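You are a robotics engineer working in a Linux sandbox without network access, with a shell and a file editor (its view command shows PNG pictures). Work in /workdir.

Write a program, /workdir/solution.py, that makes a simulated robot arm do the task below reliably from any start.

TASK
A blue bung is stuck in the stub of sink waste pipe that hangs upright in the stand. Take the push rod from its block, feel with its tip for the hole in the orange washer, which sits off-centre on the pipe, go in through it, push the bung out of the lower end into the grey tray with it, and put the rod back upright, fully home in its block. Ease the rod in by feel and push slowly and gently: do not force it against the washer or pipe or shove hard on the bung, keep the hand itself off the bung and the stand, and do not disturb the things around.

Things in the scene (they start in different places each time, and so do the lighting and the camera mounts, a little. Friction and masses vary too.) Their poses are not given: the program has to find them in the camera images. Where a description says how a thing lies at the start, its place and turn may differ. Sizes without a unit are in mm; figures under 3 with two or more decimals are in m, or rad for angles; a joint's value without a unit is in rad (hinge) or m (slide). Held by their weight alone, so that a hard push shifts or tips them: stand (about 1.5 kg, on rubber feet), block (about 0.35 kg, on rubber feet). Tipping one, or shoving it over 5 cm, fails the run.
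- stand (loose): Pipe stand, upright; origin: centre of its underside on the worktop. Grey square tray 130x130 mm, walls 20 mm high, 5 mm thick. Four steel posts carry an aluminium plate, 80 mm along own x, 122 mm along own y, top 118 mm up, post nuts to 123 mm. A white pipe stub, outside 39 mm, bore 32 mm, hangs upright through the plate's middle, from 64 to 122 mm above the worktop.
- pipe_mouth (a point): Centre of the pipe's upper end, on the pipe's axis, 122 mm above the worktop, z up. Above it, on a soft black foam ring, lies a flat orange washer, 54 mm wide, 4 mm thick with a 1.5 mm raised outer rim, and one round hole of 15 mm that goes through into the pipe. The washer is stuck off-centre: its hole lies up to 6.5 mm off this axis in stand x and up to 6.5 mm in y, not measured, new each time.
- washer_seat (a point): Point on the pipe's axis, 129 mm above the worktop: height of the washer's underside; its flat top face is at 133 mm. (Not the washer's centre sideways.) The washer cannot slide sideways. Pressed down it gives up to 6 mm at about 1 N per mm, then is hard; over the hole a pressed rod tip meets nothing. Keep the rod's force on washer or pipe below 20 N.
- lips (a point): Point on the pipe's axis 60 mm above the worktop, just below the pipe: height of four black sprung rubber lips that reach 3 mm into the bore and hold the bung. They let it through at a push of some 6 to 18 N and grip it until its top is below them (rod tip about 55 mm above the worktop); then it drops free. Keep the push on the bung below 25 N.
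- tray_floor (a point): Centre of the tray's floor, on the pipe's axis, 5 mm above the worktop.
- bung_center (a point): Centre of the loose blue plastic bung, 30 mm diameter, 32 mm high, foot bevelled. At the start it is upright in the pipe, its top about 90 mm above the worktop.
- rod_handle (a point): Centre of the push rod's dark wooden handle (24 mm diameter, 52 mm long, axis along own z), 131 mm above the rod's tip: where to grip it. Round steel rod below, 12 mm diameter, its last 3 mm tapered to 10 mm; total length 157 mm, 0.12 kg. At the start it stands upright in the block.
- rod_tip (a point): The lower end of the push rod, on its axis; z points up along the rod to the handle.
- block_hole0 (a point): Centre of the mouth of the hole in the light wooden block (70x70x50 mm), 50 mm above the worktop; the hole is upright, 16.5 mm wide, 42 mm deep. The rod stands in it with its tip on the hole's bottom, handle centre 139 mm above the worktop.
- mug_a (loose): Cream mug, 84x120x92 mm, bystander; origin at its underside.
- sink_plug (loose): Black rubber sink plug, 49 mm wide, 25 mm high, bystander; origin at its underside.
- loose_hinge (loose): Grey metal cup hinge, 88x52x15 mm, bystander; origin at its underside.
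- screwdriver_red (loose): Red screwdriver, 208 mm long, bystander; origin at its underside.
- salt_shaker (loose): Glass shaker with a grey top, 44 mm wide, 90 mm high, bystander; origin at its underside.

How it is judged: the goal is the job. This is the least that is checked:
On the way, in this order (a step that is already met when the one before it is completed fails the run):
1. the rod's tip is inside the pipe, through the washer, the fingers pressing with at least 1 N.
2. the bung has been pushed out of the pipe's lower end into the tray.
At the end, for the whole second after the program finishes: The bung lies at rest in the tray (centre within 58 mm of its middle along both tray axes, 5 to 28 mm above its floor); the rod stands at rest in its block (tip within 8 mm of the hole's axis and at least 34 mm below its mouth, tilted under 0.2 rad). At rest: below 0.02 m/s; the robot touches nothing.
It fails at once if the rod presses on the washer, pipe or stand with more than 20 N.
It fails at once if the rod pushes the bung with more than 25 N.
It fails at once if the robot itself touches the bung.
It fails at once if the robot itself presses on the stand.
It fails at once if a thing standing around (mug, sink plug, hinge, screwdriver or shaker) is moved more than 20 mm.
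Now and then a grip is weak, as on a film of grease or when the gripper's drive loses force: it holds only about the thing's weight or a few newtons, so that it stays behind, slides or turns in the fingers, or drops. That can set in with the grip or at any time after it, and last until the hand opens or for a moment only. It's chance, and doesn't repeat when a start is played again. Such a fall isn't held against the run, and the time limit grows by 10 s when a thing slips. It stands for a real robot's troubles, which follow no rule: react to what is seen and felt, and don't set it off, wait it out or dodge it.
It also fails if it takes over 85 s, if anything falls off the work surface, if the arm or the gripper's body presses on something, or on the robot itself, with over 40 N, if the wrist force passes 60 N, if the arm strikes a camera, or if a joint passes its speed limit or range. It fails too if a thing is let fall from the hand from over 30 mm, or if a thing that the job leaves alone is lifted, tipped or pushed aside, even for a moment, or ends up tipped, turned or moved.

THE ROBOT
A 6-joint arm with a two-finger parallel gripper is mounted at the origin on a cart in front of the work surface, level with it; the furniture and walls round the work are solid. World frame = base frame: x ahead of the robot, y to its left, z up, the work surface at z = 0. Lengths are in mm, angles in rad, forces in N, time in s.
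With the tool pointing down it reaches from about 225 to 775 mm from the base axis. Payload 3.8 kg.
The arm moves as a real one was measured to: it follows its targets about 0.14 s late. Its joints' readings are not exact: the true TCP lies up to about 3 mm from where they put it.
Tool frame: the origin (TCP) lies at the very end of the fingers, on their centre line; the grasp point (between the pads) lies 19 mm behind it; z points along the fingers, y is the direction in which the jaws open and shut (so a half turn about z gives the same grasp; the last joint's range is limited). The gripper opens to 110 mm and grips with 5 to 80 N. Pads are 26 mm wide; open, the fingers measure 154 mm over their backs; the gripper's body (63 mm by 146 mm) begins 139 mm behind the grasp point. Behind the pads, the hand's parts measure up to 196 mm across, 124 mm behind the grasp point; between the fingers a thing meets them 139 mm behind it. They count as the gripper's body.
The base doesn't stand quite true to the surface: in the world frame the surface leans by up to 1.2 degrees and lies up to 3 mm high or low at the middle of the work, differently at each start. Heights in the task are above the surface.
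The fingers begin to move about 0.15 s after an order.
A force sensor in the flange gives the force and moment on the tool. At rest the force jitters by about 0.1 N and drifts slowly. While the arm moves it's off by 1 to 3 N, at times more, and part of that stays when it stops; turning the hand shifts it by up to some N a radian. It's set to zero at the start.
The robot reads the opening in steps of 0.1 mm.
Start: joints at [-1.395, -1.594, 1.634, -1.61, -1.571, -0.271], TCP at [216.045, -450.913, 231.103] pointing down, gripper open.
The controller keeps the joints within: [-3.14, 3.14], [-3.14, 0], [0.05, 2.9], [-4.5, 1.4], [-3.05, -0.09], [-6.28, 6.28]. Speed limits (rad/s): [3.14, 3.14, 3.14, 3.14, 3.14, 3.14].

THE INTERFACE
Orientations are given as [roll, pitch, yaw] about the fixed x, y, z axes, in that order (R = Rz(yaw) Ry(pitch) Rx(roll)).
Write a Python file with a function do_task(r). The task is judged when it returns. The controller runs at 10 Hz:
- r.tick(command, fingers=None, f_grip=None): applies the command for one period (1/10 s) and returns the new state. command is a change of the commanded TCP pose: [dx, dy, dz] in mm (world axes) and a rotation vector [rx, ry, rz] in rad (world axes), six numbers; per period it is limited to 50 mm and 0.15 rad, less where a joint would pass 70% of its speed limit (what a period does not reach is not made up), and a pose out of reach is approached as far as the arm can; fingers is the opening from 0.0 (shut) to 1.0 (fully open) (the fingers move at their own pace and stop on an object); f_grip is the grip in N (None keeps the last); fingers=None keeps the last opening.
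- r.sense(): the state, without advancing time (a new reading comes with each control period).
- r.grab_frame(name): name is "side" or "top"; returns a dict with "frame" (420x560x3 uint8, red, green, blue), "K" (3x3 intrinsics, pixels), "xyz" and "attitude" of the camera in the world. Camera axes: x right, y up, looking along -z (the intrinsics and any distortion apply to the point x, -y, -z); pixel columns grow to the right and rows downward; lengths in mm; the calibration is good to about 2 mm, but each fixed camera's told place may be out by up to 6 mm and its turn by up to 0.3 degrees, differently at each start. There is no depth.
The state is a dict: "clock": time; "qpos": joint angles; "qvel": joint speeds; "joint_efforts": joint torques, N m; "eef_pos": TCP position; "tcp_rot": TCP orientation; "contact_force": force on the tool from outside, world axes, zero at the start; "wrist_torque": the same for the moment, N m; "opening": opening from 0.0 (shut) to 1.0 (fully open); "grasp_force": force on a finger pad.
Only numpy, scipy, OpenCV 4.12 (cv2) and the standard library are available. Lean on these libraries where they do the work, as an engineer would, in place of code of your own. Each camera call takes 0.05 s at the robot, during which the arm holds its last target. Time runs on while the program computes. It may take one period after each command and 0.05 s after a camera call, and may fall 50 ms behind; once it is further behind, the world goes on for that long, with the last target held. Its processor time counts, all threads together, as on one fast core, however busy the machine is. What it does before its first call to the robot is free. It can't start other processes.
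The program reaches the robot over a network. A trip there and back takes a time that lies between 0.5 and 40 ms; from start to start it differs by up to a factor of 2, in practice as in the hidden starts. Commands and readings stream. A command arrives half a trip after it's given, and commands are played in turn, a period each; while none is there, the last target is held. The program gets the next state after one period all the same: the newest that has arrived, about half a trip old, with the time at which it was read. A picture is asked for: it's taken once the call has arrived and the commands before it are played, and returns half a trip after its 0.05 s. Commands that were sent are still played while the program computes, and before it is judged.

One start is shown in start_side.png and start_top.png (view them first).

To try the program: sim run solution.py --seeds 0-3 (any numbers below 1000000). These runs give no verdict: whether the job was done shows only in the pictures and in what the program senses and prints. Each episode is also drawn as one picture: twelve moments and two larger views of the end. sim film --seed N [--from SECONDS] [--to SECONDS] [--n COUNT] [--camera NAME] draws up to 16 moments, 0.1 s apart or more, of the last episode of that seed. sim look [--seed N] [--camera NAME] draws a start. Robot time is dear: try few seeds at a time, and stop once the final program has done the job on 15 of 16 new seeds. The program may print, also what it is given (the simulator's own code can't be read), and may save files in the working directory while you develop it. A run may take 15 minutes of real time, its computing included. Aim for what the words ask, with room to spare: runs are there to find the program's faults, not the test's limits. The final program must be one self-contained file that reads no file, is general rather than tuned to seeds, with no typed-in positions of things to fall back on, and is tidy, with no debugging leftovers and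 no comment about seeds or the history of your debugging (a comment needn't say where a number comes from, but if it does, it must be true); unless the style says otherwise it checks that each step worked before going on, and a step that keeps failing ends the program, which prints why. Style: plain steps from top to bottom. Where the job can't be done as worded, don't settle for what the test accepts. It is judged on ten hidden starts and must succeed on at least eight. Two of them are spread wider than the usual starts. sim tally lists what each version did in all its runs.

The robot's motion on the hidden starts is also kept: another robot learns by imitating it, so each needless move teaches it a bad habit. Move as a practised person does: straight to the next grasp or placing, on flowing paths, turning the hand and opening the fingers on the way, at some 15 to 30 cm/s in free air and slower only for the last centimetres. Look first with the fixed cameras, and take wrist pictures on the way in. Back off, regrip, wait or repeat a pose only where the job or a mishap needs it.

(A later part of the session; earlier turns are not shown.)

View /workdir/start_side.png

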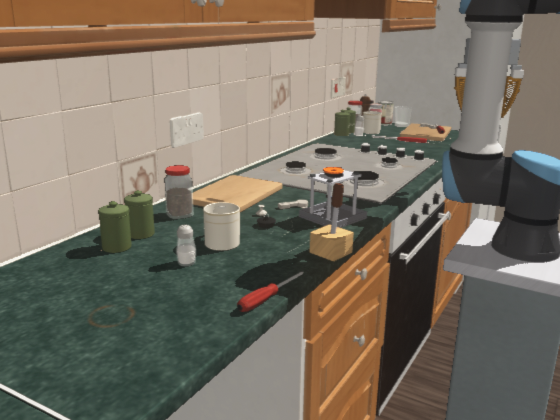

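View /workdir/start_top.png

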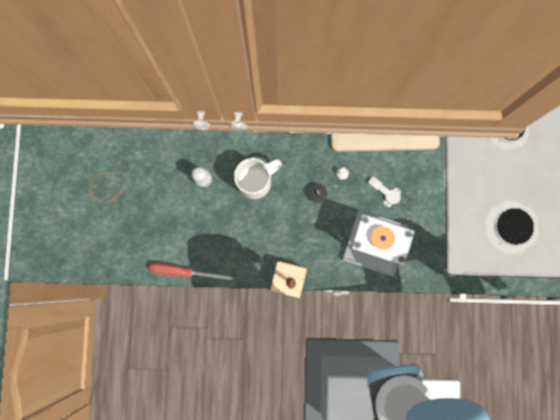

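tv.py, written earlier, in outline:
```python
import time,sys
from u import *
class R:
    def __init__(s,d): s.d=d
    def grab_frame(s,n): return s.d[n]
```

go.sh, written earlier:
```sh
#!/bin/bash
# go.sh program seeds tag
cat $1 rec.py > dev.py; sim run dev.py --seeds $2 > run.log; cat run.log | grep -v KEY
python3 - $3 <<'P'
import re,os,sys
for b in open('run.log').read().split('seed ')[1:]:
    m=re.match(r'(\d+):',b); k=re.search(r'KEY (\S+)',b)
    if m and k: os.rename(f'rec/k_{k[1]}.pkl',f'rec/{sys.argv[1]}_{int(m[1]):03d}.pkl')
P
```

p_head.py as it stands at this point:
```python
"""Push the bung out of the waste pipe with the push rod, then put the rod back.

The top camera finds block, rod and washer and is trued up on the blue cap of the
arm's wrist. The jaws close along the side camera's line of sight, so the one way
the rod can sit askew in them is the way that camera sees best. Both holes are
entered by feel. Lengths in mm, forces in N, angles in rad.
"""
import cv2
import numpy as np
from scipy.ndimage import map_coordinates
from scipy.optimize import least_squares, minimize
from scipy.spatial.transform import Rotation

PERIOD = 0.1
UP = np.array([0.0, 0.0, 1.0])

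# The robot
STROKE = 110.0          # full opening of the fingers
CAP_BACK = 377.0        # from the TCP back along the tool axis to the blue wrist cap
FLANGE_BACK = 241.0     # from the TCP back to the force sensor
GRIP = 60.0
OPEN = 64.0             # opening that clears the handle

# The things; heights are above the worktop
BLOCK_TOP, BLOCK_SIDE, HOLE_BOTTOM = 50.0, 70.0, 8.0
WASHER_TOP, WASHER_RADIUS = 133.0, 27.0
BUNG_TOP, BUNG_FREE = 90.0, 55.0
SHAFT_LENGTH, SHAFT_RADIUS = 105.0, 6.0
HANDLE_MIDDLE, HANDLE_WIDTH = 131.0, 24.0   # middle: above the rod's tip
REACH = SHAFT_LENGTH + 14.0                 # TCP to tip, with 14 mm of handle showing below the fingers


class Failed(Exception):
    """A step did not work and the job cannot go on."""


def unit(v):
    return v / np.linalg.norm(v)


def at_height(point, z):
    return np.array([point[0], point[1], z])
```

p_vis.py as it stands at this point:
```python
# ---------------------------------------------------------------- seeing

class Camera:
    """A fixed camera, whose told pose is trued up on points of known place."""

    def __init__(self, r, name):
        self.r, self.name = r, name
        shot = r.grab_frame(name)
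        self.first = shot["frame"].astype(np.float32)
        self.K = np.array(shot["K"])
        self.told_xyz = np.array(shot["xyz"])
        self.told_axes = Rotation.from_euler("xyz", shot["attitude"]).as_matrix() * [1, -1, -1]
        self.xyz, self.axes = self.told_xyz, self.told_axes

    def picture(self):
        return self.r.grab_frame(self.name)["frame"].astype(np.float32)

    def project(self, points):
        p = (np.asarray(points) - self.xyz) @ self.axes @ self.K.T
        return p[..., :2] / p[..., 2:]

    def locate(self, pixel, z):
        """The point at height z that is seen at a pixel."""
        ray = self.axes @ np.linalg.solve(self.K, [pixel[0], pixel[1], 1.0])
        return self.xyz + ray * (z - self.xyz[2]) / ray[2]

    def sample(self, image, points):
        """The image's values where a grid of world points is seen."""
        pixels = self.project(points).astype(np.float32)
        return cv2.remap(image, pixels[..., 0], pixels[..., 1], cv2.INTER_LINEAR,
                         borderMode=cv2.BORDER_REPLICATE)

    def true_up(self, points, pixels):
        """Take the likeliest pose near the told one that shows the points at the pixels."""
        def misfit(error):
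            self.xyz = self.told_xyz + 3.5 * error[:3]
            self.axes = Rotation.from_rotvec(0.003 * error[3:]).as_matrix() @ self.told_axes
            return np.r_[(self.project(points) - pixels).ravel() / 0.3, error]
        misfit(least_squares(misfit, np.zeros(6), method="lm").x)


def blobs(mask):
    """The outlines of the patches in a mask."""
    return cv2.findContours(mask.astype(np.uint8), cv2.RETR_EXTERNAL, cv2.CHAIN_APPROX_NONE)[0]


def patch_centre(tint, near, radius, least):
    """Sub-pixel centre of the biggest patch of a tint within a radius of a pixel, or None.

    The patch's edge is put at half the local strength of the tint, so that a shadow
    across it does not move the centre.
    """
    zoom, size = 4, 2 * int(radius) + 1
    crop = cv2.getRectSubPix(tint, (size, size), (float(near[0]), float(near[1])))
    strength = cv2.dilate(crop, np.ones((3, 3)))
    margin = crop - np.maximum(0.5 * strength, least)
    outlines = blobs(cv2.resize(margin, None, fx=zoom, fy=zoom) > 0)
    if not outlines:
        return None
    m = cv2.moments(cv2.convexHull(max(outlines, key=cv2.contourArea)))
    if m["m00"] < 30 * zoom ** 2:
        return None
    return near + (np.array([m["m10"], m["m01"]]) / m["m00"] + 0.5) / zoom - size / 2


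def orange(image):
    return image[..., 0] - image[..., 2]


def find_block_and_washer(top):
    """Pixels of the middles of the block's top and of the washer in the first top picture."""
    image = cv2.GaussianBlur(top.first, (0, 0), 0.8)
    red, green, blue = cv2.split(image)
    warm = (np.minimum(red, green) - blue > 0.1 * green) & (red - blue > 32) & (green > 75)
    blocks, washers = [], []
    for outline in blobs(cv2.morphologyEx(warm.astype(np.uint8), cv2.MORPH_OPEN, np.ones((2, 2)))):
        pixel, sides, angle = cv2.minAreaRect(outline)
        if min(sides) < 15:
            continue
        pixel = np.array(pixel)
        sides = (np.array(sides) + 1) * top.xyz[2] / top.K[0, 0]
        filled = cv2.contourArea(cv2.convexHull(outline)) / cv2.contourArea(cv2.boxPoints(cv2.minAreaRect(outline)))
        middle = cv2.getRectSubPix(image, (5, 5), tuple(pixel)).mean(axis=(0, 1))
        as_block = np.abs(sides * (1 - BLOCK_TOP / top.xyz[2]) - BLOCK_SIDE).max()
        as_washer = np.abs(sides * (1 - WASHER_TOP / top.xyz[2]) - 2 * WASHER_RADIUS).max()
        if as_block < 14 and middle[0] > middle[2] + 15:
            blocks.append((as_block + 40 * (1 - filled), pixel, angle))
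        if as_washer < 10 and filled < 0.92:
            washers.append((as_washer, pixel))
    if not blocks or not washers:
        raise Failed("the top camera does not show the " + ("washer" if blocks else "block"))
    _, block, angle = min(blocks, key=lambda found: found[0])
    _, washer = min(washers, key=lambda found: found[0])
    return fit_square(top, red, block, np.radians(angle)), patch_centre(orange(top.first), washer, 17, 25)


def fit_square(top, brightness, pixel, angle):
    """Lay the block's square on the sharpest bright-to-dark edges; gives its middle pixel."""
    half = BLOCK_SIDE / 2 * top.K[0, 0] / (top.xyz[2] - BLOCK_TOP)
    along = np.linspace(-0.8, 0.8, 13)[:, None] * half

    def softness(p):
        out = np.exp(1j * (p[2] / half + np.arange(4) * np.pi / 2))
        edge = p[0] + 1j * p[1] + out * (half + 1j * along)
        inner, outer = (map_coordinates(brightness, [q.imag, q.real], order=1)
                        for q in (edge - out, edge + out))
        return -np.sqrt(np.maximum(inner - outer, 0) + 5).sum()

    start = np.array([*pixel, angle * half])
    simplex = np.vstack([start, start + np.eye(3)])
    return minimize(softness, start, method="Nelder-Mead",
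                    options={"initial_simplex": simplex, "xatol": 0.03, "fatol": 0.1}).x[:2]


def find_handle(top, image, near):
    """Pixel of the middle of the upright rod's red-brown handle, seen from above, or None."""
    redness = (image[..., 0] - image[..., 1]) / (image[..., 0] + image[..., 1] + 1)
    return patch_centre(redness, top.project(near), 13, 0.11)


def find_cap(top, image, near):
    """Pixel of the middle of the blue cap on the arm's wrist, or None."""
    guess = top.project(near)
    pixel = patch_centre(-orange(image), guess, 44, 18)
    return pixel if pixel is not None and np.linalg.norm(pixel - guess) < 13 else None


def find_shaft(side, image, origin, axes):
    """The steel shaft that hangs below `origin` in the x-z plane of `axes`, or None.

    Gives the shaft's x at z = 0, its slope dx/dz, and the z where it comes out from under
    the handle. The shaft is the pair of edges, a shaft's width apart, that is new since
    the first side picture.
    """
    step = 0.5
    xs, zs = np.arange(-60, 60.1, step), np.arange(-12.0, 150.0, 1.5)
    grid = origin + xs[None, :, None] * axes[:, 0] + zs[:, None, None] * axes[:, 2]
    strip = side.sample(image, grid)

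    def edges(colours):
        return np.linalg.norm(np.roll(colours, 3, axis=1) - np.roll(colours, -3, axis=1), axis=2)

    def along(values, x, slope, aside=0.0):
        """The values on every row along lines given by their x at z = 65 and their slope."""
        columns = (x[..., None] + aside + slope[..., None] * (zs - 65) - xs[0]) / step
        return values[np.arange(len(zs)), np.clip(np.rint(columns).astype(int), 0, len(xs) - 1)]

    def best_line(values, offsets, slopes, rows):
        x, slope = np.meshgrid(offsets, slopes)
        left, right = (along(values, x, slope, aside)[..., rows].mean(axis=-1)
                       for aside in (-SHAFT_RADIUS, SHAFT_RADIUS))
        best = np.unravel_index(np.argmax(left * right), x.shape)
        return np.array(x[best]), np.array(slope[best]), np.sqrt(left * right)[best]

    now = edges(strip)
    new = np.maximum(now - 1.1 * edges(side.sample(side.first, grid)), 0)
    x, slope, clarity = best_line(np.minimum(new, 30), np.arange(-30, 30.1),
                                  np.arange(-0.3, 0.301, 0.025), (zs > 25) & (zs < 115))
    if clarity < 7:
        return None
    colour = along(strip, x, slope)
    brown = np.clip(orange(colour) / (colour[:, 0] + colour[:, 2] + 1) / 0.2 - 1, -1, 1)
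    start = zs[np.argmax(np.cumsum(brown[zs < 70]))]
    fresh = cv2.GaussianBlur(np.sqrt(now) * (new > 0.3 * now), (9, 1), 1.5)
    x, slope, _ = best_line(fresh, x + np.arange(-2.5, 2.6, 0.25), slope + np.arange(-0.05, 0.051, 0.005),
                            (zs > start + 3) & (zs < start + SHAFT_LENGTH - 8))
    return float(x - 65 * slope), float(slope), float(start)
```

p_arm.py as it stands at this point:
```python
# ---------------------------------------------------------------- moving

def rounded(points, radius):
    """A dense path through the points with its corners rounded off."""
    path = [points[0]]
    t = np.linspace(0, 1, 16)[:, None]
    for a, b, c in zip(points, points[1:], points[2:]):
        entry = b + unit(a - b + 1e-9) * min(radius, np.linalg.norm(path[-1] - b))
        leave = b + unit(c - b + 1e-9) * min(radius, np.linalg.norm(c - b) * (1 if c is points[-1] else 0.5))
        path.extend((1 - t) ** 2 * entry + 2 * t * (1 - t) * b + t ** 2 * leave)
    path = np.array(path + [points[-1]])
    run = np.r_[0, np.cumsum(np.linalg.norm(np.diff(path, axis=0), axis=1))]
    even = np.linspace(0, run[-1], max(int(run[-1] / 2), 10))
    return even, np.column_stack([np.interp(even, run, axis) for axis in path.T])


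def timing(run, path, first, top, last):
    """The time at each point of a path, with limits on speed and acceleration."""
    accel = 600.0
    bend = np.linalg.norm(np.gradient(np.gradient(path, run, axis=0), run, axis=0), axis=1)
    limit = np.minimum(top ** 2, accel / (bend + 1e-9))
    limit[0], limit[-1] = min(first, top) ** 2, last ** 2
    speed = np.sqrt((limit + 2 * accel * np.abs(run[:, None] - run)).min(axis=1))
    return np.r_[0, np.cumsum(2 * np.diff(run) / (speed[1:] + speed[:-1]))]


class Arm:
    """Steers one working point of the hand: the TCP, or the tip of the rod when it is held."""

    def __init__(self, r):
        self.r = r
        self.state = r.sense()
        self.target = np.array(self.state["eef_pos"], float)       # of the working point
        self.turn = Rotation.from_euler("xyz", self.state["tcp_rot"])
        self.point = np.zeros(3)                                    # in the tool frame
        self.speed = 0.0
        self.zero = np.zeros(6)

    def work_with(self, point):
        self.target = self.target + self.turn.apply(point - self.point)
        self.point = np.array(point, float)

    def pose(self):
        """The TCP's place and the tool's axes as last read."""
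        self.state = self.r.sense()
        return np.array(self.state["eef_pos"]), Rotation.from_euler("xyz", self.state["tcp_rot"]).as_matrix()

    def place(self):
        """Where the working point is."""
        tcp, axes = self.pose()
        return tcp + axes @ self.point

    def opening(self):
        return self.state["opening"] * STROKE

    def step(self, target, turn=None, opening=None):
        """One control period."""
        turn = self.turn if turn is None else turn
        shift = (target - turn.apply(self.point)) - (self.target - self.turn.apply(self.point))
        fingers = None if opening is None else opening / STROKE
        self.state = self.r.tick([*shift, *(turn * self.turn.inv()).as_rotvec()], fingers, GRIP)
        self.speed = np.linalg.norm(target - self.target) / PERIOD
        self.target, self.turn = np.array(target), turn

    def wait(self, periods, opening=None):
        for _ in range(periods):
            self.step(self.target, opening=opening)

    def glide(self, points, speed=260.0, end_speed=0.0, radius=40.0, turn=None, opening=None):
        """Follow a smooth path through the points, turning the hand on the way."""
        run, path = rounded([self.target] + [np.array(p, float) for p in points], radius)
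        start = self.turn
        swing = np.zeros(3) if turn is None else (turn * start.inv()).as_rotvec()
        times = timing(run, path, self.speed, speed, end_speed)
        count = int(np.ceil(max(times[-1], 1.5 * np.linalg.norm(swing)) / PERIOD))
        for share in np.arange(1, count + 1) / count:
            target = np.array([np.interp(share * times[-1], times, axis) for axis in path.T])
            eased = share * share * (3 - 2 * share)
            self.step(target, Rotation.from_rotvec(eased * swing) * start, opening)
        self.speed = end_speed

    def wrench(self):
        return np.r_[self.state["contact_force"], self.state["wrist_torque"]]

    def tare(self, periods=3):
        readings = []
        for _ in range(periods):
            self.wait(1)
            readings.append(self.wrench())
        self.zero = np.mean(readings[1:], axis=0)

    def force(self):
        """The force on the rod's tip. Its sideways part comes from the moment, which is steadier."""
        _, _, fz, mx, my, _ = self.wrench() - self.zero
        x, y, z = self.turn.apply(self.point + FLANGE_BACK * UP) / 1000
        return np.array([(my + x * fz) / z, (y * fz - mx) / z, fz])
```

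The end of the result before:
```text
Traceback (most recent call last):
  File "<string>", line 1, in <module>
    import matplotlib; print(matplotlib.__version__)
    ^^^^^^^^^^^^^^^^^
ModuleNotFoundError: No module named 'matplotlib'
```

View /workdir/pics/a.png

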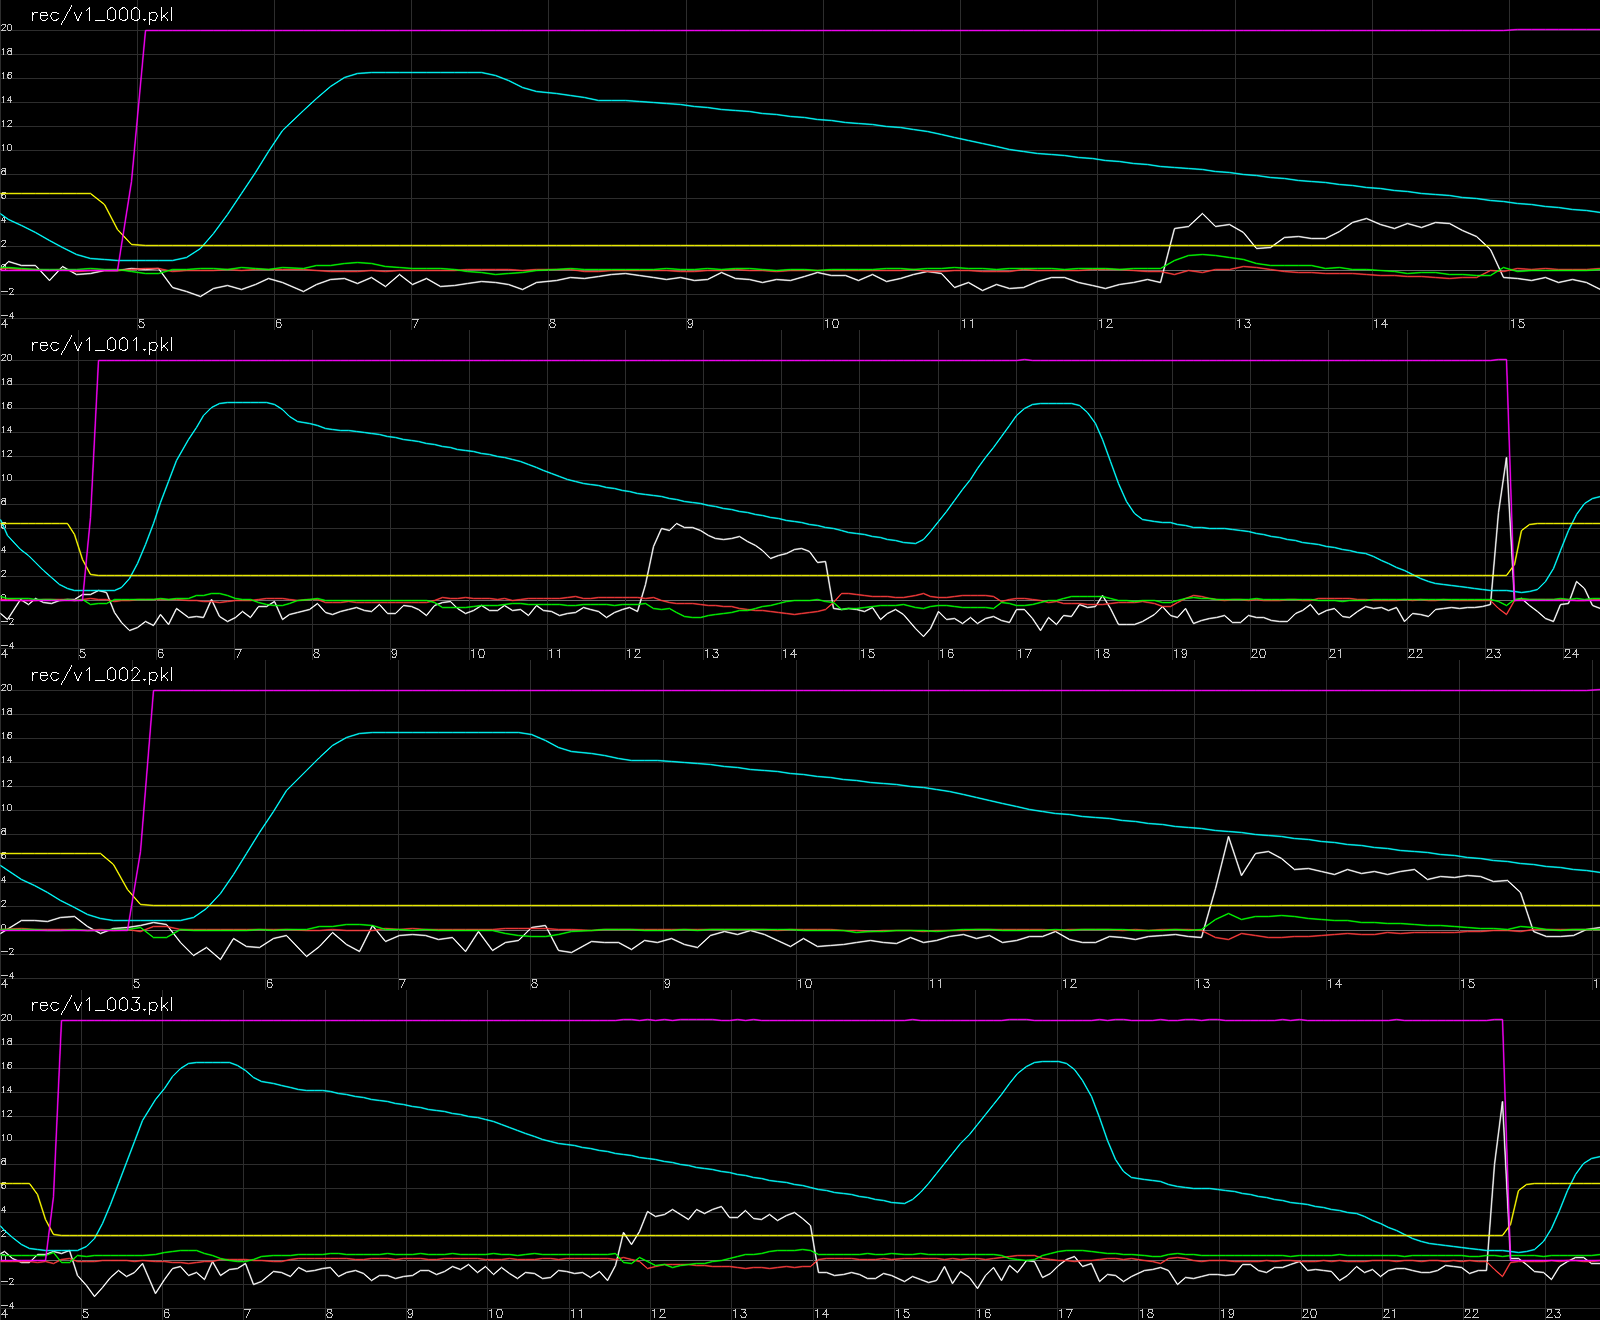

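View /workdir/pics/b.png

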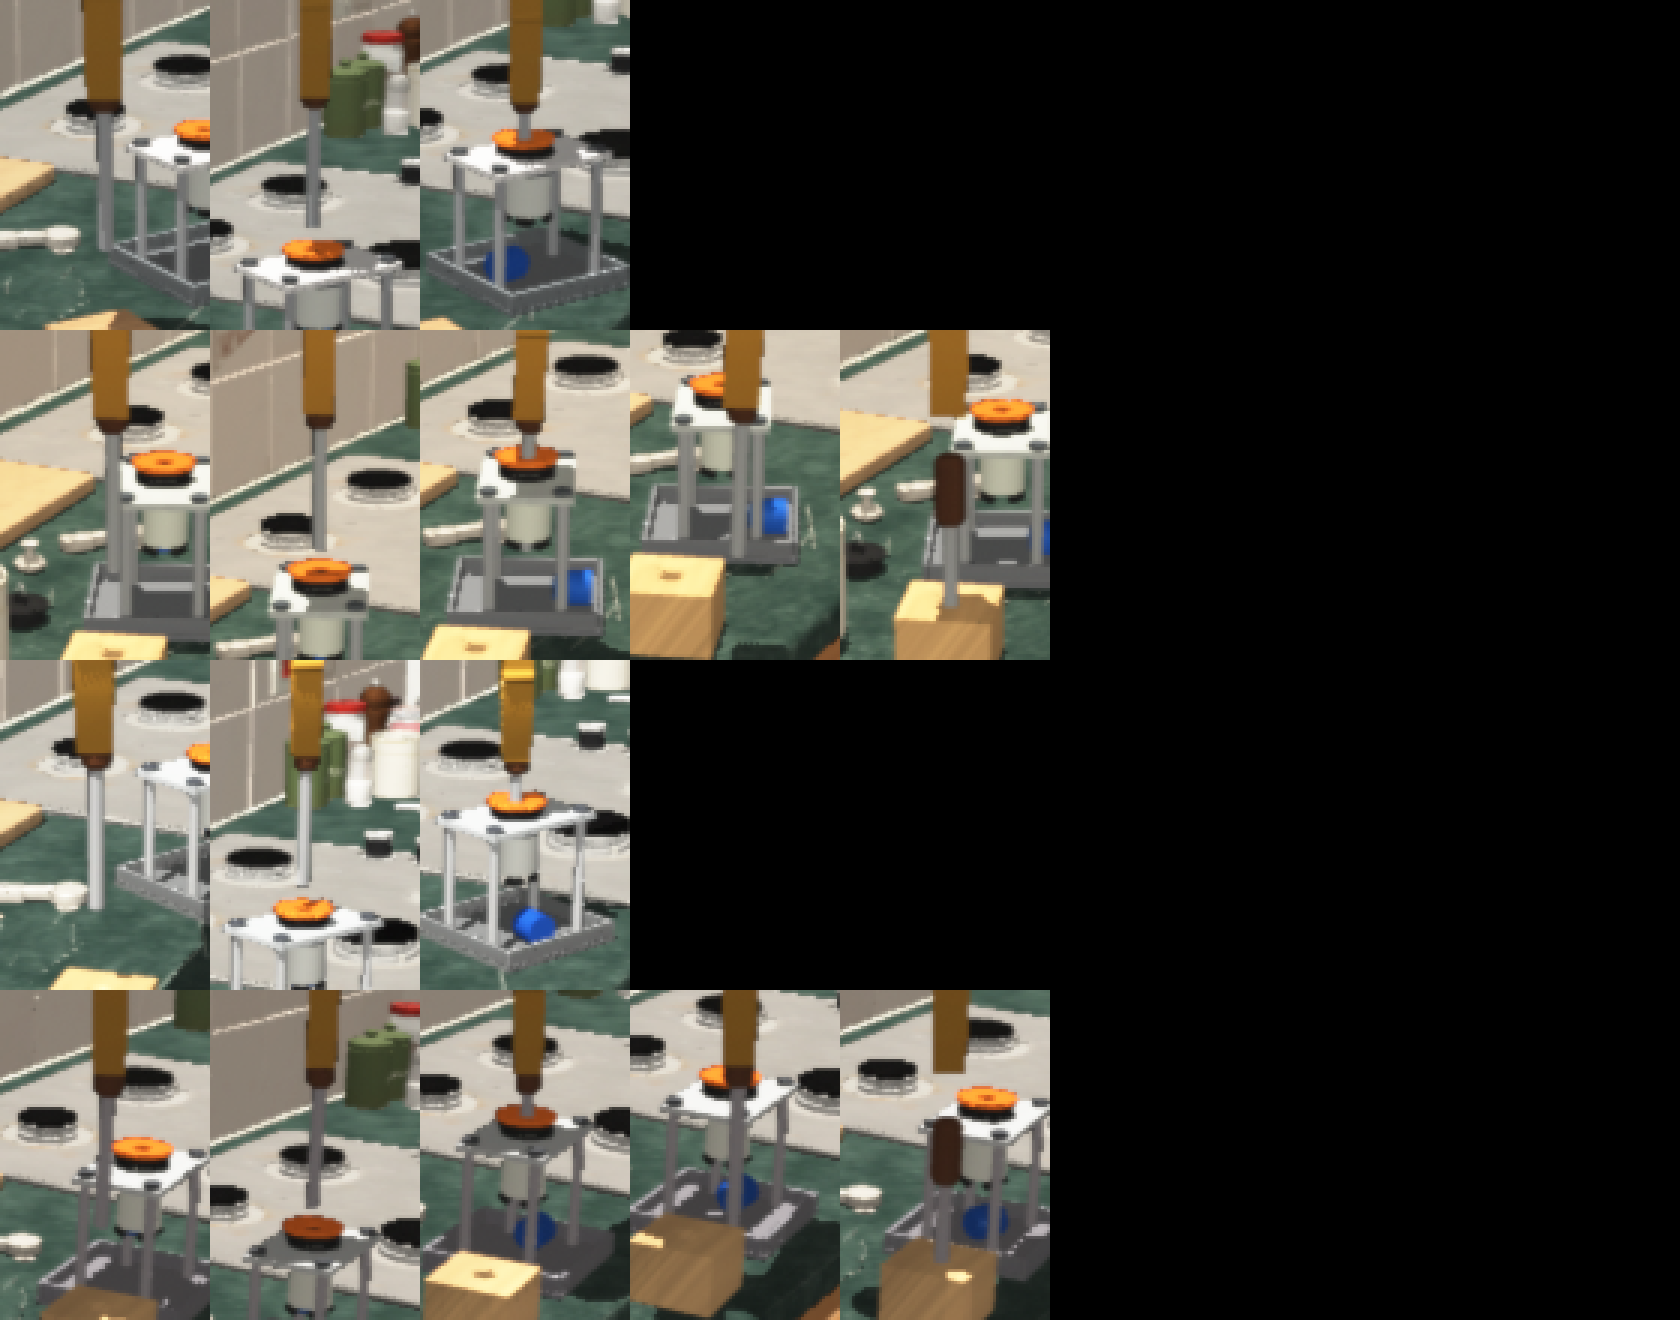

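```bash
cd /workdir; python3 - <<'E'
s=open('p_head.py').read()
s=s.replace('''def unit(v)''','''class Slipped(Exception):
    """The rod has left the fingers, or must be gripped afresh where it stands."""


def unit(v)''')
s=s.replace("BUNG_TOP, BUNG_FREE = 90.0, 55.0\n","BUNG_TOP, BUNG_FREE, BUNG_IN_TRAY = 90.0, 55.0, 37.0   # its top: at first, as it drops, at last\n")
s=s.replace("HANDLE_MIDDLE, HANDLE_WIDTH = 131.0, 24.0   # middle: above the rod's tip","HANDLE_MIDDLE, HANDLE_SIZE = 131.0, (24, 52)   # above the rod's tip; width and length")
s=s.replace("REACH = SHAFT_LENGTH + 14.0                 # TCP to tip, with 14 mm of handle showing below the fingers\n",
"""
REACH = SHAFT_LENGTH + 14.0     # from the TCP to the tip, with some handle showing below the fingers
CARRY = 162.0                   # height of the tip between block and stand
HAND_FLOOR = WASHER_TOP + 18.0  # the fingers stay above this at the stand
TOUCH = 1.5                     # force that counts as a touch
""")
open('p_head.py','w').write(s)

s=open('p_vis.py').read()
s=s.replace('def find_handle(top, image, near):','def find_handle_from_above(top, image, near):')
s=s.replace('''    Gives the shaft's x at z = 0, its slope dx/dz, and the z where it comes out from under
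    the handle. The shaft is the pair of edges, a shaft's width apart, that is new since
    the first side picture.''','''    Gives its tip in those axes and its slope dx/dz. The shaft is the pair of edges, a
    shaft's width apart, that is new since the first side picture; it begins where the
    brown of finger and handle ends.''')
s=s.replace('''    return float(x - 65 * slope), float(slope), float(start)
''','''    slope = float(slope ** 3 / (slope ** 2 + 0.02 ** 2))    # a slope of under a pixel is mostly noise
    end = start + SHAFT_LENGTH + 3.5                        # the handle's rounded end looks short
    return np.array([x + slope * (end - 65), 0.0, end]), slope
''')
s+='''def upright_view(side, image, foot, across, half_width, heights):
    """The side picture on a 1 mm grid in the upright plane through `foot`."""
    xs = np.arange(-half_width, half_width + 1.0)
    return side.sample(image, at_height(foot, 0) + xs[None, :, None] * across + heights[:, None, None] * UP)


def find_standing_handle(side, image, hole, across):
    """The middle of the handle of a rod that stands in a hole, or None."""
    heights = np.arange(90.0, 265.0)
    red, green, blue = cv2.split(upright_view(side, image, hole, across, 45, heights))
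    brown = ((red > 1.35 * green) & (blue > 0.55 * green) & (red > 20)).astype(np.float32)
    width, length = HANDLE_SIZE
    match = 2 * cv2.blur(brown, (width + 1, length + 1)) - cv2.blur(brown, (width + 13, length + 13))
    _, best, _, (column, row) = cv2.minMaxLoc(cv2.GaussianBlur(match, (0, 0), 2))
    return at_height(hole, heights[row]) + (column - 45) * across if best > 0.55 else None


def find_bung(side, image, washer, across):
    """Whether the bung shows in the tray, and whether it shows just below the pipe."""
    heights = np.arange(-15.0, 58.0)
    red, green, blue = cv2.split(upright_view(side, image, washer, across, 90, heights))
    seen = (blue > 1.9 * red) & (blue > 1.35 * green) & (blue > 35)
    return seen[heights < 18].sum() > 30, seen[heights > 42, 65:115].sum() > 60


'''
open('p_vis.py','w').write(s)

s=open('p_arm.py').read()
i=s.index('class Arm')
s=s[:i]+'''class Arm:
    """Steers one working point of the hand: the TCP, or the tip of the rod when it is held."""

    def __init__(self, r):
        self.r = r
        self.state = r.sense()
        self.target, axes = self.pose()         # target: of the working point
        self.turn = Rotation.from_matrix(axes)
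        self.point = np.zeros(3)                # the working point in the tool frame
        self.speed = 0.0
        self.holding = False
        self.readings = []
        self.zero = np.zeros(6)

    def work_with(self, point):
        self.target = self.target + self.turn.apply(point - self.point)
        self.point = np.array(point, float)

    def pose(self):
        """The TCP's place and the tool's axes as last read."""
        return np.array(self.state["eef_pos"]), Rotation.from_euler("xyz", self.state["tcp_rot"]).as_matrix()

    def height(self):
        """How high the working point is."""
        tcp, axes = self.pose()
        return (tcp + axes @ self.point)[2]

    def picture(self, camera):
        """A picture, with the TCP's place and the tool's axes at the moment it was taken."""
        (before, _), then = self.pose(), self.state["clock"]
        image = camera.picture()
        self.state = self.r.sense()
        after, axes = self.pose()
        late = min(EXPOSURE / max(self.state["clock"] - then, 1e-6), 1.0)
        return image, after + late * (before - after), axes

    def step(self, target, turn=None, opening=None):
        """One control period."""
        turn = self.turn if turn is None else turn
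        shift = (target - turn.apply(self.point)) - (self.target - self.turn.apply(self.point))
        fingers = None if opening is None else opening / STROKE
        self.state = self.r.tick([*shift, *(turn * self.turn.inv()).as_rotvec()], fingers, GRIP)
        self.speed = np.linalg.norm(target - self.target) / PERIOD
        self.target, self.turn = np.array(target), turn
        self.readings.append(np.r_[self.state["contact_force"], self.state["wrist_torque"]])
        if self.holding and self.state["opening"] * STROKE < 0.6 * HANDLE_SIZE[0]:
            raise Slipped("the fingers have lost the handle")

    def wait(self, periods, opening=None):
        for _ in range(periods):
            self.step(self.target, opening=opening)

    def glide(self, points, speed=260.0, end_speed=0.0, radius=40.0, turn=None, opening=None):
        """Follow a smooth path through the points, turning the hand on the way."""
        run, path = rounded([self.target] + [np.array(p, float) for p in points], radius)
        start = self.turn
        swing = np.zeros(3) if turn is None else (turn * start.inv()).as_rotvec()
        times = timing(run, path, self.speed, speed, end_speed)
        turning = max(1.5 * np.linalg.norm(swing), 2 * np.sqrt(np.linalg.norm(swing)))
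        count = int(np.ceil(max(times[-1], turning) / PERIOD))
        for share in np.arange(1, count + 1) / count:
            target = np.array([np.interp(share * times[-1], times, axis) for axis in path.T])
            eased = share * share * (3 - 2 * share)
            self.step(target, Rotation.from_rotvec(eased * swing) * start, opening)
        self.speed = end_speed

    def tare(self):
        """Take the last few readings as no force."""
        self.zero = np.mean(self.readings[-3:], axis=0)

    def force(self):
        """The force on the rod's tip. Its sideways part comes from the moment, which is steadier."""
        _, _, fz, mx, my, _ = self.readings[-1] - self.zero
        x, y, z = self.turn.apply(self.point + [0, 0, FLANGE_BACK]) / 1000
        return np.array([(my + x * fz) / z, (y * fz - mx) / z, fz])

    def ease(self, rise, slide=0.0, free=0.5):
        """One period up or down, giving way to any sideways force beyond `free`."""
        sideways = at_height(self.force(), 0)
        size = np.linalg.norm(sideways) + 1e-9
        give = sideways / size * np.clip(0.08 * (size - free), 0, 0.6)
        self.step(self.target + give + slide + rise * UP)


'''
open('p_arm.py','w').write(s)
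s=open('p_head.py').read()
s=s.replace("PERIOD = 0.1\n","PERIOD, EXPOSURE = 0.1, 0.05    # s: one command, one camera call\n")
open('p_head.py','w').write(s)
E
cat > p_job.py <<'E'
# ---------------------------------------------------------------- the steps

class Scene:
    """Where the things are, as far as the cameras and the rod's tip have told."""

    def __init__(self, r):
        self.top, self.side = Camera(r, "top"), Camera(r, "side")
        block, washer = find_block_and_washer(self.top)
        near = at_height(self.top.locate(block, BLOCK_TOP), HOLE_BOTTOM + HANDLE_MIDDLE)
        handle = find_handle_from_above(self.top, self.top.first, near)
        if handle is None:
            raise Failed("the top camera does not show the rod in its block")
        self.pixels = block, washer, handle
        self.place_things()
        self.along = unit(at_height((self.block + self.washer) / 2 - self.side.xyz, 0))
        self.across = np.cross(self.along, UP)
        self.down = Rotation.from_matrix(np.column_stack([self.across, -self.along, -UP]))

    def place_things(self):
        heights = BLOCK_TOP, WASHER_TOP, HOLE_BOTTOM + HANDLE_MIDDLE
        self.block, self.washer, self.handle = map(self.top.locate, self.pixels, heights)

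    def true_up_side(self, image):
        """Make the side camera agree with the top one on where the washer is."""
        pixel = patch_centre(orange(image), self.side.project(self.washer), 19, 45)
        if pixel is None:
            raise Failed("the side camera does not show the washer")
        self.side.true_up([self.washer], [pixel])

    def upright(self, slope):
        """The hand's turn that holds upright a rod lying at this slope in the fingers."""
        return self.down * Rotation.from_rotvec([0, -np.arctan(slope), 0])


def reach_for_rod(arm, scene):
    """Swing over the rod and true up the cameras while the fingers come down round it."""
    arm.glide([at_height(scene.handle, 222), at_height(scene.handle, 162)],
              end_speed=60, turn=scene.down, opening=OPEN)
    image, tcp, axes = arm.picture(scene.top)
    cap = tcp - CAP_BACK * axes[:, 2]
    pixel = find_cap(scene.top, image, cap)
    if pixel is None:
        raise Failed("the top camera does not show the wrist's cap")
    scene.top.true_up([cap], [pixel])
    scene.place_things()
    scene.true_up_side(scene.side.first)


def grip_rod(arm, scene, hole, handle):
    """Grip the handle of the rod where it stands in a hole, and bring the rod upright."""
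    aside = (handle - hole) @ scene.across
    tip_height = handle[2] - HANDLE_MIDDLE
    grasp = at_height(hole + aside * scene.across, tip_height + REACH)
    if hole is scene.washer:
        grasp[2] = max(grasp[2], HAND_FLOOR)
    arm.glide([at_height(grasp, min(grasp[2] + 60, arm.target[2] - 18)), grasp], speed=150, turn=scene.down)
    arm.wait(2, opening=HANDLE_SIZE[0] + 8)
    arm.tare()
    arm.wait(3, opening=0)
    arm.holding = True
    arm.wait(1)
    if arm.state["grasp_force"] < GRIP / 2:
        raise Slipped("the fingers do not press")

    lever = HANDLE_MIDDLE if hole is scene.block else max(handle[2] - WASHER_TOP, 60)
    slope = -aside / lever if abs(aside) > 3 else 0.0
    reach = grasp[2] - tip_height
    arm.work_with(np.array([slope * (handle[2] - tip_height), 0, reach]))
    if slope:
        arm.glide([at_height(hole, tip_height + 1)], turn=scene.upright(slope))


def look_at_rod(arm, scene):
    """See how the rod sits in the fingers.

    Gives the hand's turn that holds it upright, and how far it has slid out of them.
    """
    image, tcp, axes = arm.picture(scene.side)
    seen = find_shaft(scene.side, image, tcp, axes)
    if seen is None:
        return arm.turn, 0.0
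    tip, slope = seen
    slid = tip[2] - arm.point[2]
    if abs(slid) < 5.5:
        tip[2] = arm.point[2]
    arm.work_with(tip)
    turn = scene.upright(slope)
    return (turn if (turn * arm.turn.inv()).magnitude() > 0.025 else arm.turn), slid


def draw_out(arm, scene, hole):
    """Lift the rod out of a hole, slower if it rubs. If it has slid, put it back for a new grip."""
    rise, fastest = 0.0, 18.0 if hole is scene.block else 12.0
    while arm.target[2] < WASHER_TOP - 4:
        rubbing = np.linalg.norm(arm.force()[:2])
        rise = min(rise + 4.0, fastest * np.clip(1.6 - rubbing / 2.5, 0.15, 1))
        arm.ease(rise, free=1.0)
    turn, slid = look_at_rod(arm, scene)
    if slid > 10:
        if arm.target[2] > hole[2] + 25:
            arm.glide([at_height(hole, hole[2] + 10)], end_speed=15, turn=turn)
            arm.tare()
        feel_in(arm, scene, hole)
        set_down(arm, scene, hole)
        raise Slipped("the rod slid in the fingers as it was lifted")
    return turn


def carry(arm, scene, hole, turn):
    """Take the rod's tip over to a hole and line it up just above."""
    arm.glide([at_height(arm.target, CARRY), at_height(hole, CARRY), hole + 17 * UP],
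              end_speed=30, radius=30 if hole is scene.washer else 45, turn=turn)
    turn, _ = look_at_rod(arm, scene)
    if arm.target[2] < hole[2] + 9:
        arm.glide([at_height(arm.target, hole[2] + 14)], speed=60)
    arm.glide([hole + 11 * UP, hole + 7 * UP], speed=28, end_speed=15, turn=turn)
    arm.tare()


def feel_in(arm, scene, hole):
    """Lower the tip into a hole. Where it meets the face instead, slide it lightly in a spiral."""
    press = 3.5
    give = 0.25 if hole is scene.washer else 0.06       # mm a period per N: the washer is sprung
    angle, spiral = 0.0, np.zeros(3)
    for _ in range(220):
        load = arm.force()[2]
        if load < TOUCH:
            if arm.height() < hole[2] - 15:
                hole[:2] = arm.target[:2]
                return
            arm.ease(-1.3 if angle == 0 or hole is scene.washer else -0.5)
        elif arm.height() < hole[2] - 25:
            raise Failed("the rod gives way in the fingers before the hole is found")
        else:
            angle += 0.8 / np.hypot(0.55 * angle, 1.2)
            wider = angle / (2 * np.pi) * (4.0 * np.sin(angle) * scene.along + 3.0 * np.cos(angle) * scene.across)
            arm.ease(np.clip(give * (load - press), -1.0, 1.0), slide=wider - spiral, free=2.5)
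            spiral = wider
    raise Failed("the rod's tip does not find the hole")


def push_bung(arm, scene):
    """Push slowly until the bung lets go, and see that it has dropped."""
    while arm.target[2] > BUNG_TOP + 9:
        if arm.force()[2] > 6:
            break
        arm.ease(-2.5)
    deepest = max(BUNG_FREE - 10, HAND_FLOOR - arm.point[2])
    unloaded = 0
    for _ in range(120):
        load = arm.force()[2]
        unloaded = unloaded + 1 if load < TOUCH else 0
        if arm.target[2] <= deepest or (unloaded >= 3 and arm.height() < BUNG_FREE - 1):
            break
        arm.ease(-1.2 * np.clip((21 - load) / 5, -1, 1))
    image, _, _ = arm.picture(scene.side)
    in_tray, at_pipe = find_bung(scene.side, image, scene.washer, scene.across)
    if not in_tray and (at_pipe or not unloaded):
        raise Slipped("the bung has not moved as far as the hand")
    if not in_tray:
        print("The bung has left the pipe, but the side camera does not show it in the tray.")


def set_down(arm, scene, hole):
    """Lower the rod in its hole until something bears it."""
    bottom = HOLE_BOTTOM if hole is scene.block else BUNG_IN_TRAY
    deepest = bottom - 14 if hole is scene.block else HAND_FLOOR - arm.point[2]
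    while arm.force()[2] < 2.0 and arm.target[2] > deepest:
        arm.ease(-np.clip(0.25 * (arm.target[2] - bottom - 1), 0.5, 4.0))
    arm.step(at_height(arm.target, arm.height()))


def let_go(arm):
    """Open the fingers and lift them clear of the handle."""
    arm.holding = False
    arm.work_with(np.zeros(3))
    arm.wait(3, opening=OPEN)
    arm.glide([arm.target + 70 * UP])


def find_rod(arm, scene):
    """The hole the rod stands in and the middle of its handle, or (None, None)."""
    image, _, _ = arm.picture(scene.side)
    for hole in scene.block, scene.washer:
        handle = find_standing_handle(scene.side, image, hole, scene.across)
        if handle is not None:
            return hole, handle
    return None, None


def run_job(r):
    arm, scene = Arm(r), Scene(r)
    reach_for_rod(arm, scene)
    hole, handle = scene.block, scene.handle
    bung_out = False
    for _ in range(4):
        try:
            grip_rod(arm, scene, hole, handle)
            if not bung_out:
                if hole is scene.block:
                    carry(arm, scene, scene.washer, draw_out(arm, scene, scene.block))
                    feel_in(arm, scene, scene.washer)
                hole = scene.washer
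                push_bung(arm, scene)
                bung_out = True
            carry(arm, scene, scene.block, draw_out(arm, scene, hole))
            feel_in(arm, scene, scene.block)
            set_down(arm, scene, scene.block)
        except Slipped as why:
            print(f"At {arm.state['clock']:.1f} s {why}.")
        let_go(arm)
        hole, handle = find_rod(arm, scene)
        if hole is None:
            raise Failed("the rod is in neither hole")
        if bung_out and hole is scene.block and handle[2] < HOLE_BOTTOM + HANDLE_MIDDLE + 12:
            return
    raise Failed("the rod keeps slipping")


def do_task(r):
    try:
        run_job(r)
        print("Done: the bung is out and the rod is back in its block.")
    except Failed as why:
        print(f"Stopped: {why}.")
E
python3 - <<'E'
import numpy as np
along=np.array([.43,-.9,0]);UP=np.array([0,0,1.]);print(np.cross(along,UP),np.cross(-along,-UP))
E
cat > trace.py <<'E'

# ---- development trace ----
np.set_printoptions(precision=2,suppress=True)
def _tr(name):
    f=globals()[name]
    def g(*a):
        h0=a[2].copy() if name=='feel_in' else None; t0=a[0].state['clock'] if isinstance(a[0],Arm) else 0
        o=f(*a)
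        if name=='feel_in': print('  feel_in %.1f-%.1f along %.1f across %.1f'%(t0,a[0].state['clock'],(a[2]-h0)@a[1].along,(a[2]-h0)@a[1].across))
        elif name=='set_down': print('  set_down %.1f z %.1f'%(a[0].state['clock'],a[0].height()))
        elif name=='find_shaft': print('  shaft',None if o is None else np.r_[o[0][[0,2]],o[1]*100])
        else: print('  '+name,o)
        return o
    globals()[name]=g
for _n in 'feel_in set_down find_shaft find_bung find_rod'.split(): _tr(_n)
E
cat > tv2.py <<'E'
from tv import *
for d in load('rec/v1*'):
    F=d['frames']; side=Camera(R({'side':F[1]}),'side');top=Camera(R({'top':F[0]}),'top')
    b,w=find_block_and_washer(top)
    P=F[2]['state']['eef_pos']+UP*377; top.true_up([P],[find_cap(top,F[2]['frame'].astype(np.float32),P)]); W=top.locate(w,133);B=top.locate(b,50)
    side.true_up([W],[patch_centre(orange(side.first),side.project(W),20,45)])
    al=unit(at_height((B+W)/2-side.xyz,0)); ac=np.cross(al,UP)
    print('B',B)
    for f in [F[1]]+F[3:]:
        im=f['frame'].astype(np.float32); print(f['i'],find_bung(side,im,W,ac),find_standing_handle(side,im,B,ac),find_standing_handle(side,im,W,ac))
for d in load():
    side=Camera(R(d),'side');top=Camera(R(d),'top'); b,w=find_block_and_washer(top); W=top.locate(w,133);B=top.locate(b,50)
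    side.true_up([W],[patch_centre(orange(side.first),side.project(W),20,45)]);al=unit(at_height((B+W)/2-side.xyz,0)); ac=np.cross(al,UP)
    h=find_standing_handle(side,side.first,B,ac); print(None if h is None else ((h-B)@ac).round(),h,find_standing_handle(side,side.first,W,ac),find_bung(side,side.first,W,ac))
E
python3 tv2.py
```

```text
[-0.9  -0.43  0.  ] [-0.9  -0.43  0.  ]
B [418.36 332.78  50.  ]
0 (np.False_, np.False_) [417.47 332.32 144.  ] None
59 (np.False_, np.False_) None None
77 (np.False_, np.False_) None None
154 (np.True_, np.False_) None None
B [444.55 354.99  50.  ]
0 (np.False_, np.False_) [445.43 355.46 141.  ] None
61 (np.False_, np.False_) None None
76 (np.False_, np.False_) None None
153 (np.True_, np.False_) None None
183 (np.True_, np.False_) None None
241 (np.True_, np.False_) [444.55 354.99 139.  ] None
B [414.5  349.44  50.  ]
0 (np.False_, np.False_) [412.7  348.56 145.  ] None
60 (np.False_, np.False_) None None
81 (np.False_, np.False_) None None
158 (np.True_, np.False_) None None
B [424.34 236.85  50.  ]
0 (np.False_, np.False_) [424.34 236.85 139.  ] [500.21  91.02  90.  ]
56 (np.False_, np.False_) None None
70 (np.False_, np.False_) None None
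147 (np.True_, np.False_) None None
176 (np.True_, np.False_) None None
233 (np.True_, np.False_) [423.45 236.39 138.  ] [499.31  90.57  90.  ]
1.0 [421.93 333.29 144.  ] None (np.False_, np.False_)
0.0 [439.92 361.97 141.  ] None (np.False_, np.False_)
3.0 [416.67 350.4  145.  ] None (np.False_, np.False_)
0.0 [424.62 233.46 139.  ] [500.49  87.66  90.  ] (np.False_, np.False_)
0.0 [435.82 334.32 141.  ] None (np.False_, np.False_)
2.0 [431.06 263.64 144.  ] None (np.False_, np.False_)
-2.0 [387.35 322.82 143.  ] None (np.False_, np.False_)
1.0 [494.16 233.47 144.  ] None (np.False_, np.False_)
-1.0 [399.55 264.61 141.  ] [472.69 107.36  90.  ] (np.False_, np.False_)
-1.0 [462.18 154.35 140.  ] [524.82  19.09  95.  ] (np.False_, np.False_)
-1.0 [432.51 294.51 145.  ] None (np.False_, np.False_)
-1.0 [501.62 258.93 139.  ] None (np.False_, np.False_)
12.0 [368.61 293.49 137.  ] None (np.False_, np.False_)
1.0 [495.09 283.4  141.  ] [596.26 113.12  90.  ] (np.False_, np.False_)
0.0 [481.99 371.84 138.  ] None (np.False_, np.False_)
1.0 [421.41 441.29 145.  ] None (np.False_, np.False_)
-1.0 [392.76 305.69 139.  ] None (np.False_, np.False_)
2.0 [392.83 301.75 144.  ] None (np.False_, np.False_)
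1.0 [404.98 318.04 139.  ] None (np.False_, np.False_)
1.0 [509.17 275.39 143.  ] None (np.False_, np.False_)
-1.0 [546.55 211.12 138.  ] None (np.False_, np.False_)
0.0 [401.21 313.82 140.  ] None (np.False_, np.False_)
-1.0 [485.64 303.9  140.  ] None (np.False_, np.False_)
0.0 [468.73 339.7  139.  ] None (np.False_, np.False_)
```

```bash
cd /workdir; python3 - <<'E'
s=open('p_vis.py').read()
a=s.index('def find_standing_handle'); b=s.index('def find_bung')
s=s[:a]+'''def find_standing_handle(side, image, hole, across, lowest, highest):
    """The middle of the handle of a rod standing in a hole, within a range of heights, or None."""
    width, length = HANDLE_SIZE
    heights = np.arange(lowest - length, highest + length)
    red, green, blue = cv2.split(upright_view(side, image, hole, across, 50, heights))
    brown = ((red > 1.35 * green) & (blue > 0.55 * green) & (red > 20)).astype(np.float32)
    match = 2 * cv2.blur(brown, (width + 1, length + 1)) - cv2.blur(brown, (width + 13, length + 13))
    _, best, _, (column, row) = cv2.minMaxLoc(cv2.GaussianBlur(match, (0, 0), 2)[length:-length])
    return at_height(hole, lowest + row) + (column - 50) * across if best > 0.55 else None


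'''+s[b:]
open('p_vis.py','w').write(s)
s=open('p_job.py').read()
a=s.index('def let_go'); b=s.index('def run_job')
s=s[:a]+'''def let_go(arm, scene):
    """Open the fingers and lift them clear of the handle of a rod standing below them."""
    arm.holding = False
    arm.work_with(np.zeros(3))
    arm.wait(3, opening=OPEN)
    at_block = np.linalg.norm((arm.target - scene.block)[:2]) < 40
    clear = (HOLE_BOTTOM if at_block else BUNG_TOP) + ROD_LENGTH + 28
    if arm.target[2] < clear:
        arm.glide([at_height(arm.target, clear)])
    arm.wait(1)


def find_rod(arm, scene):
    """The hole the rod stands in and the middle of its handle, or (None, None)."""
    image, _, _ = arm.picture(scene.side)
    home = HOLE_BOTTOM + HANDLE_MIDDLE
    handle = find_standing_handle(scene.side, image, scene.block, scene.across, home - 12, home + 12)
    if handle is not None:
        return scene.block, at_height(handle, home)
    handle = find_standing_handle(scene.side, image, scene.washer, scene.across,
                                  WASHER_TOP + 20, BUNG_TOP + HANDLE_MIDDLE + 8)
    return (None, None) if handle is None else (scene.washer, handle)


'''+s[b:]
s=s.replace("let_go(arm)\n","let_go(arm, scene)\n").replace(" and handle[2] < HOLE_BOTTOM + HANDLE_MIDDLE + 12:",":")
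open('p_job.py','w').write(s)
s=open('p_head.py').read()
s=s.replace("SHAFT_LENGTH, SHAFT_RADIUS = 105.0, 6.0","ROD_LENGTH, SHAFT_LENGTH, SHAFT_RADIUS = 157.0, 105.0, 6.0")
open('p_head.py','w').write(s)
E
cat > b.sh <<'E'
cat p_head.py p_vis.py p_arm.py p_job.py > solution.py; cat solution.py trace.py > tr.py
E
sh b.sh; ./go.sh tr.py 6-13 v2
```

```text
seed 6: ran (26.37 s)
  peaks (forces smoothed over 0.04 s; joint_speed as a share of its limit): {'wrist_N': 9.24, 'joint_speed': 0.27}
  printed:
      shaft [  0.82 119.     1.52]
      shaft [  0.35 116.     2.64]
      feel_in 8.1-12.2 along 3.9 across 2.6
      find_bung (np.True_, np.False_)
      shaft [ -1.55 117.5   -1.52]
      shaft [  1.22 117.5    3.76]
      feel_in 20.2-22.1 along 0.0 across 0.0
      set_down 23.9 z 7.8
      find_rod (array([386.8 , 323.52,  50.  ]), array([380.62, 320.24, 139.  ]))
    Done: the bung is out and the rod is back in its block.
seed 7: ran (23.37 s)
  peaks (forces smoothed over 0.04 s; joint_speed as a share of its limit): {'wrist_N': 5.99, 'joint_speed': 0.22}
  printed:
      shaft [ -1.02 117.5   -0.03]
      shaft [ -2.35 114.5   -0.2 ]
      feel_in 7.7-9.6 along 0.0 across 0.0
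      find_bung (np.True_, np.False_)
      shaft [ -2.1 114.5  -0.2]
      shaft [ -1.52 117.5   -1.  ]
      feel_in 17.2-19.1 along 0.0 across 0.0
      set_down 20.9 z 7.8
      find_rod (array([496.43, 232.84,  50.  ]), array([496.43, 232.84, 139.  ]))
    Done: the bung is out and the rod is back in its block.
seed 8: ran (23.07 s)
  peaks (forces smoothed over 0.04 s; joint_speed as a share of its limit): {'wrist_N': 15.44, 'joint_speed': 0.26}
  printed:
      shaft [  0.48 122.    -0.03]
      shaft [  1.05 120.5    0.54]
      feel_in 7.5-9.4 along 0.0 across 0.0
      find_bung (np.True_, np.False_)
      shaft [  0.82 122.     1.  ]
      shaft [  1.81 120.5    1.  ]
      feel_in 16.9-18.8 along 0.0 across 0.0
      set_down 20.6 z 7.8
      find_rod (array([400.78, 266.27,  50.  ]), array([401.69, 266.69, 139.  ]))
    Done: the bung is out and the rod is back in its block.
seed 9: ran (22.37 s)
  peaks (forces smoothed over 0.04 s; joint_speed as a share of its limit): {'wrist_N': 12.19, 'joint_speed': 0.23}
  printed:
      shaft [  1.61 122.     0.2 ]
      shaft [  1.6  120.5    1.52]
      feel_in 7.0-8.9 along 0.0 across 0.0
      find_bung (np.True_, np.False_)
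      shaft [  1.11 120.5    0.2 ]
      shaft [  1.3  120.5    0.54]
      feel_in 16.2-18.1 along 0.0 across 0.0
      set_down 19.9 z 7.8
      find_rod (array([454.74, 149.06,  50.  ]), array([455.65, 149.48, 139.  ]))
    Done: the bung is out and the rod is back in its block.
seed 10: ran (25.37 s)
  peaks (forces smoothed over 0.04 s; joint_speed as a share of its limit): {'wrist_N': 6.25, 'joint_speed': 0.25}
  printed:
      shaft [  2.61 119.     0.2 ]
      shaft [  0.75 117.5    0.  ]
      feel_in 8.1-10.0 along 0.8 across -0.1
      find_bung (np.True_, np.False_)
      shaft [  1.36 117.5    0.2 ]
      shaft [  4.39 117.5    2.64]
      feel_in 17.9-21.1 along 0.6 across 0.4
      set_down 22.9 z 7.9
      find_rod (array([433.13, 292.33,  50.  ]), array([434.03, 292.78, 139.  ]))
    Done: the bung is out and the rod is back in its block.
seed 11: ran (23.27 s)
  peaks (forces smoothed over 0.04 s; joint_speed as a share of its limit): {'wrist_N': 6.89, 'joint_speed': 0.23}
  printed:
      shaft [  0.48 122.    -0.03]
      shaft [ -0.69 120.5    1.  ]
      feel_in 7.7-9.6 along 0.0 across 0.0
      find_bung (np.True_, np.False_)
      shaft [ -0.23 122.     0.03]
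      shaft [ -0.85 120.5   -1.52]
      feel_in 17.1-19.0 along 0.0 across 0.0
      set_down 20.8 z 7.8
      find_rod (array([508.72, 257.94,  50.  ]), array([508.72, 257.94, 139.  ]))
    Done: the bung is out and the rod is back in its block.
seed 12: ran (27.27 s)
  peaks (forces smoothed over 0.04 s; joint_speed as a share of its limit): {'wrist_N': 19.95, 'joint_speed': 0.28}
  printed:
      shaft [ -8.27 125.    -7.53]
      shaft [-10.02 123.5   -8.58]
      feel_in 8.4-14.0 along -2.6 across -4.3
      find_bung (np.True_, np.False_)
      shaft [ -9.77 123.5   -8.58]
      shaft [  2.36  96.5  -14.74]
      feel_in 22.7-24.6 along -0.0 across 0.1
      set_down 24.8 z 31.0
      find_rod (array([381.79, 294.63,  50.  ]), array([395.19, 301.38, 139.  ]))
    Done: the bung is out and the rod is back in its block.
seed 13: ran (45.03 s)
  peaks (forces smoothed over 0.04 s; joint_speed as a share of its limit): {'wrist_N': 14.02, 'joint_speed': 0.24}
  printed:
      shaft [  3.11 120.5    0.2 ]
      shaft [  1.86 119.     0.2 ]
      feel_in 7.7-13.4 along -4.9 across -3.4
      find_bung (np.True_, np.False_)
      shaft [  2.25 117.5    0.  ]
      shaft [ 28.77 125.     0.03]
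    Stopped: the rod's tip does not find the hole.
seed 6 drawn, picture: /workdir/pics/film_41_6.png
seed 7 drawn, picture: /workdir/pics/film_41_7.png
seed 8 drawn, picture: /workdir/pics/film_41_8.png
seed 9 drawn, picture: /workdir/pics/film_41_9.png
seed 10 drawn, picture: /workdir/pics/film_41_10.png
seed 11 drawn, picture: /workdir/pics/film_41_11.png
seed 12 drawn, picture: /workdir/pics/film_41_12.png
seed 13 drawn, picture: /workdir/pics/film_41_13.png
8 run
```

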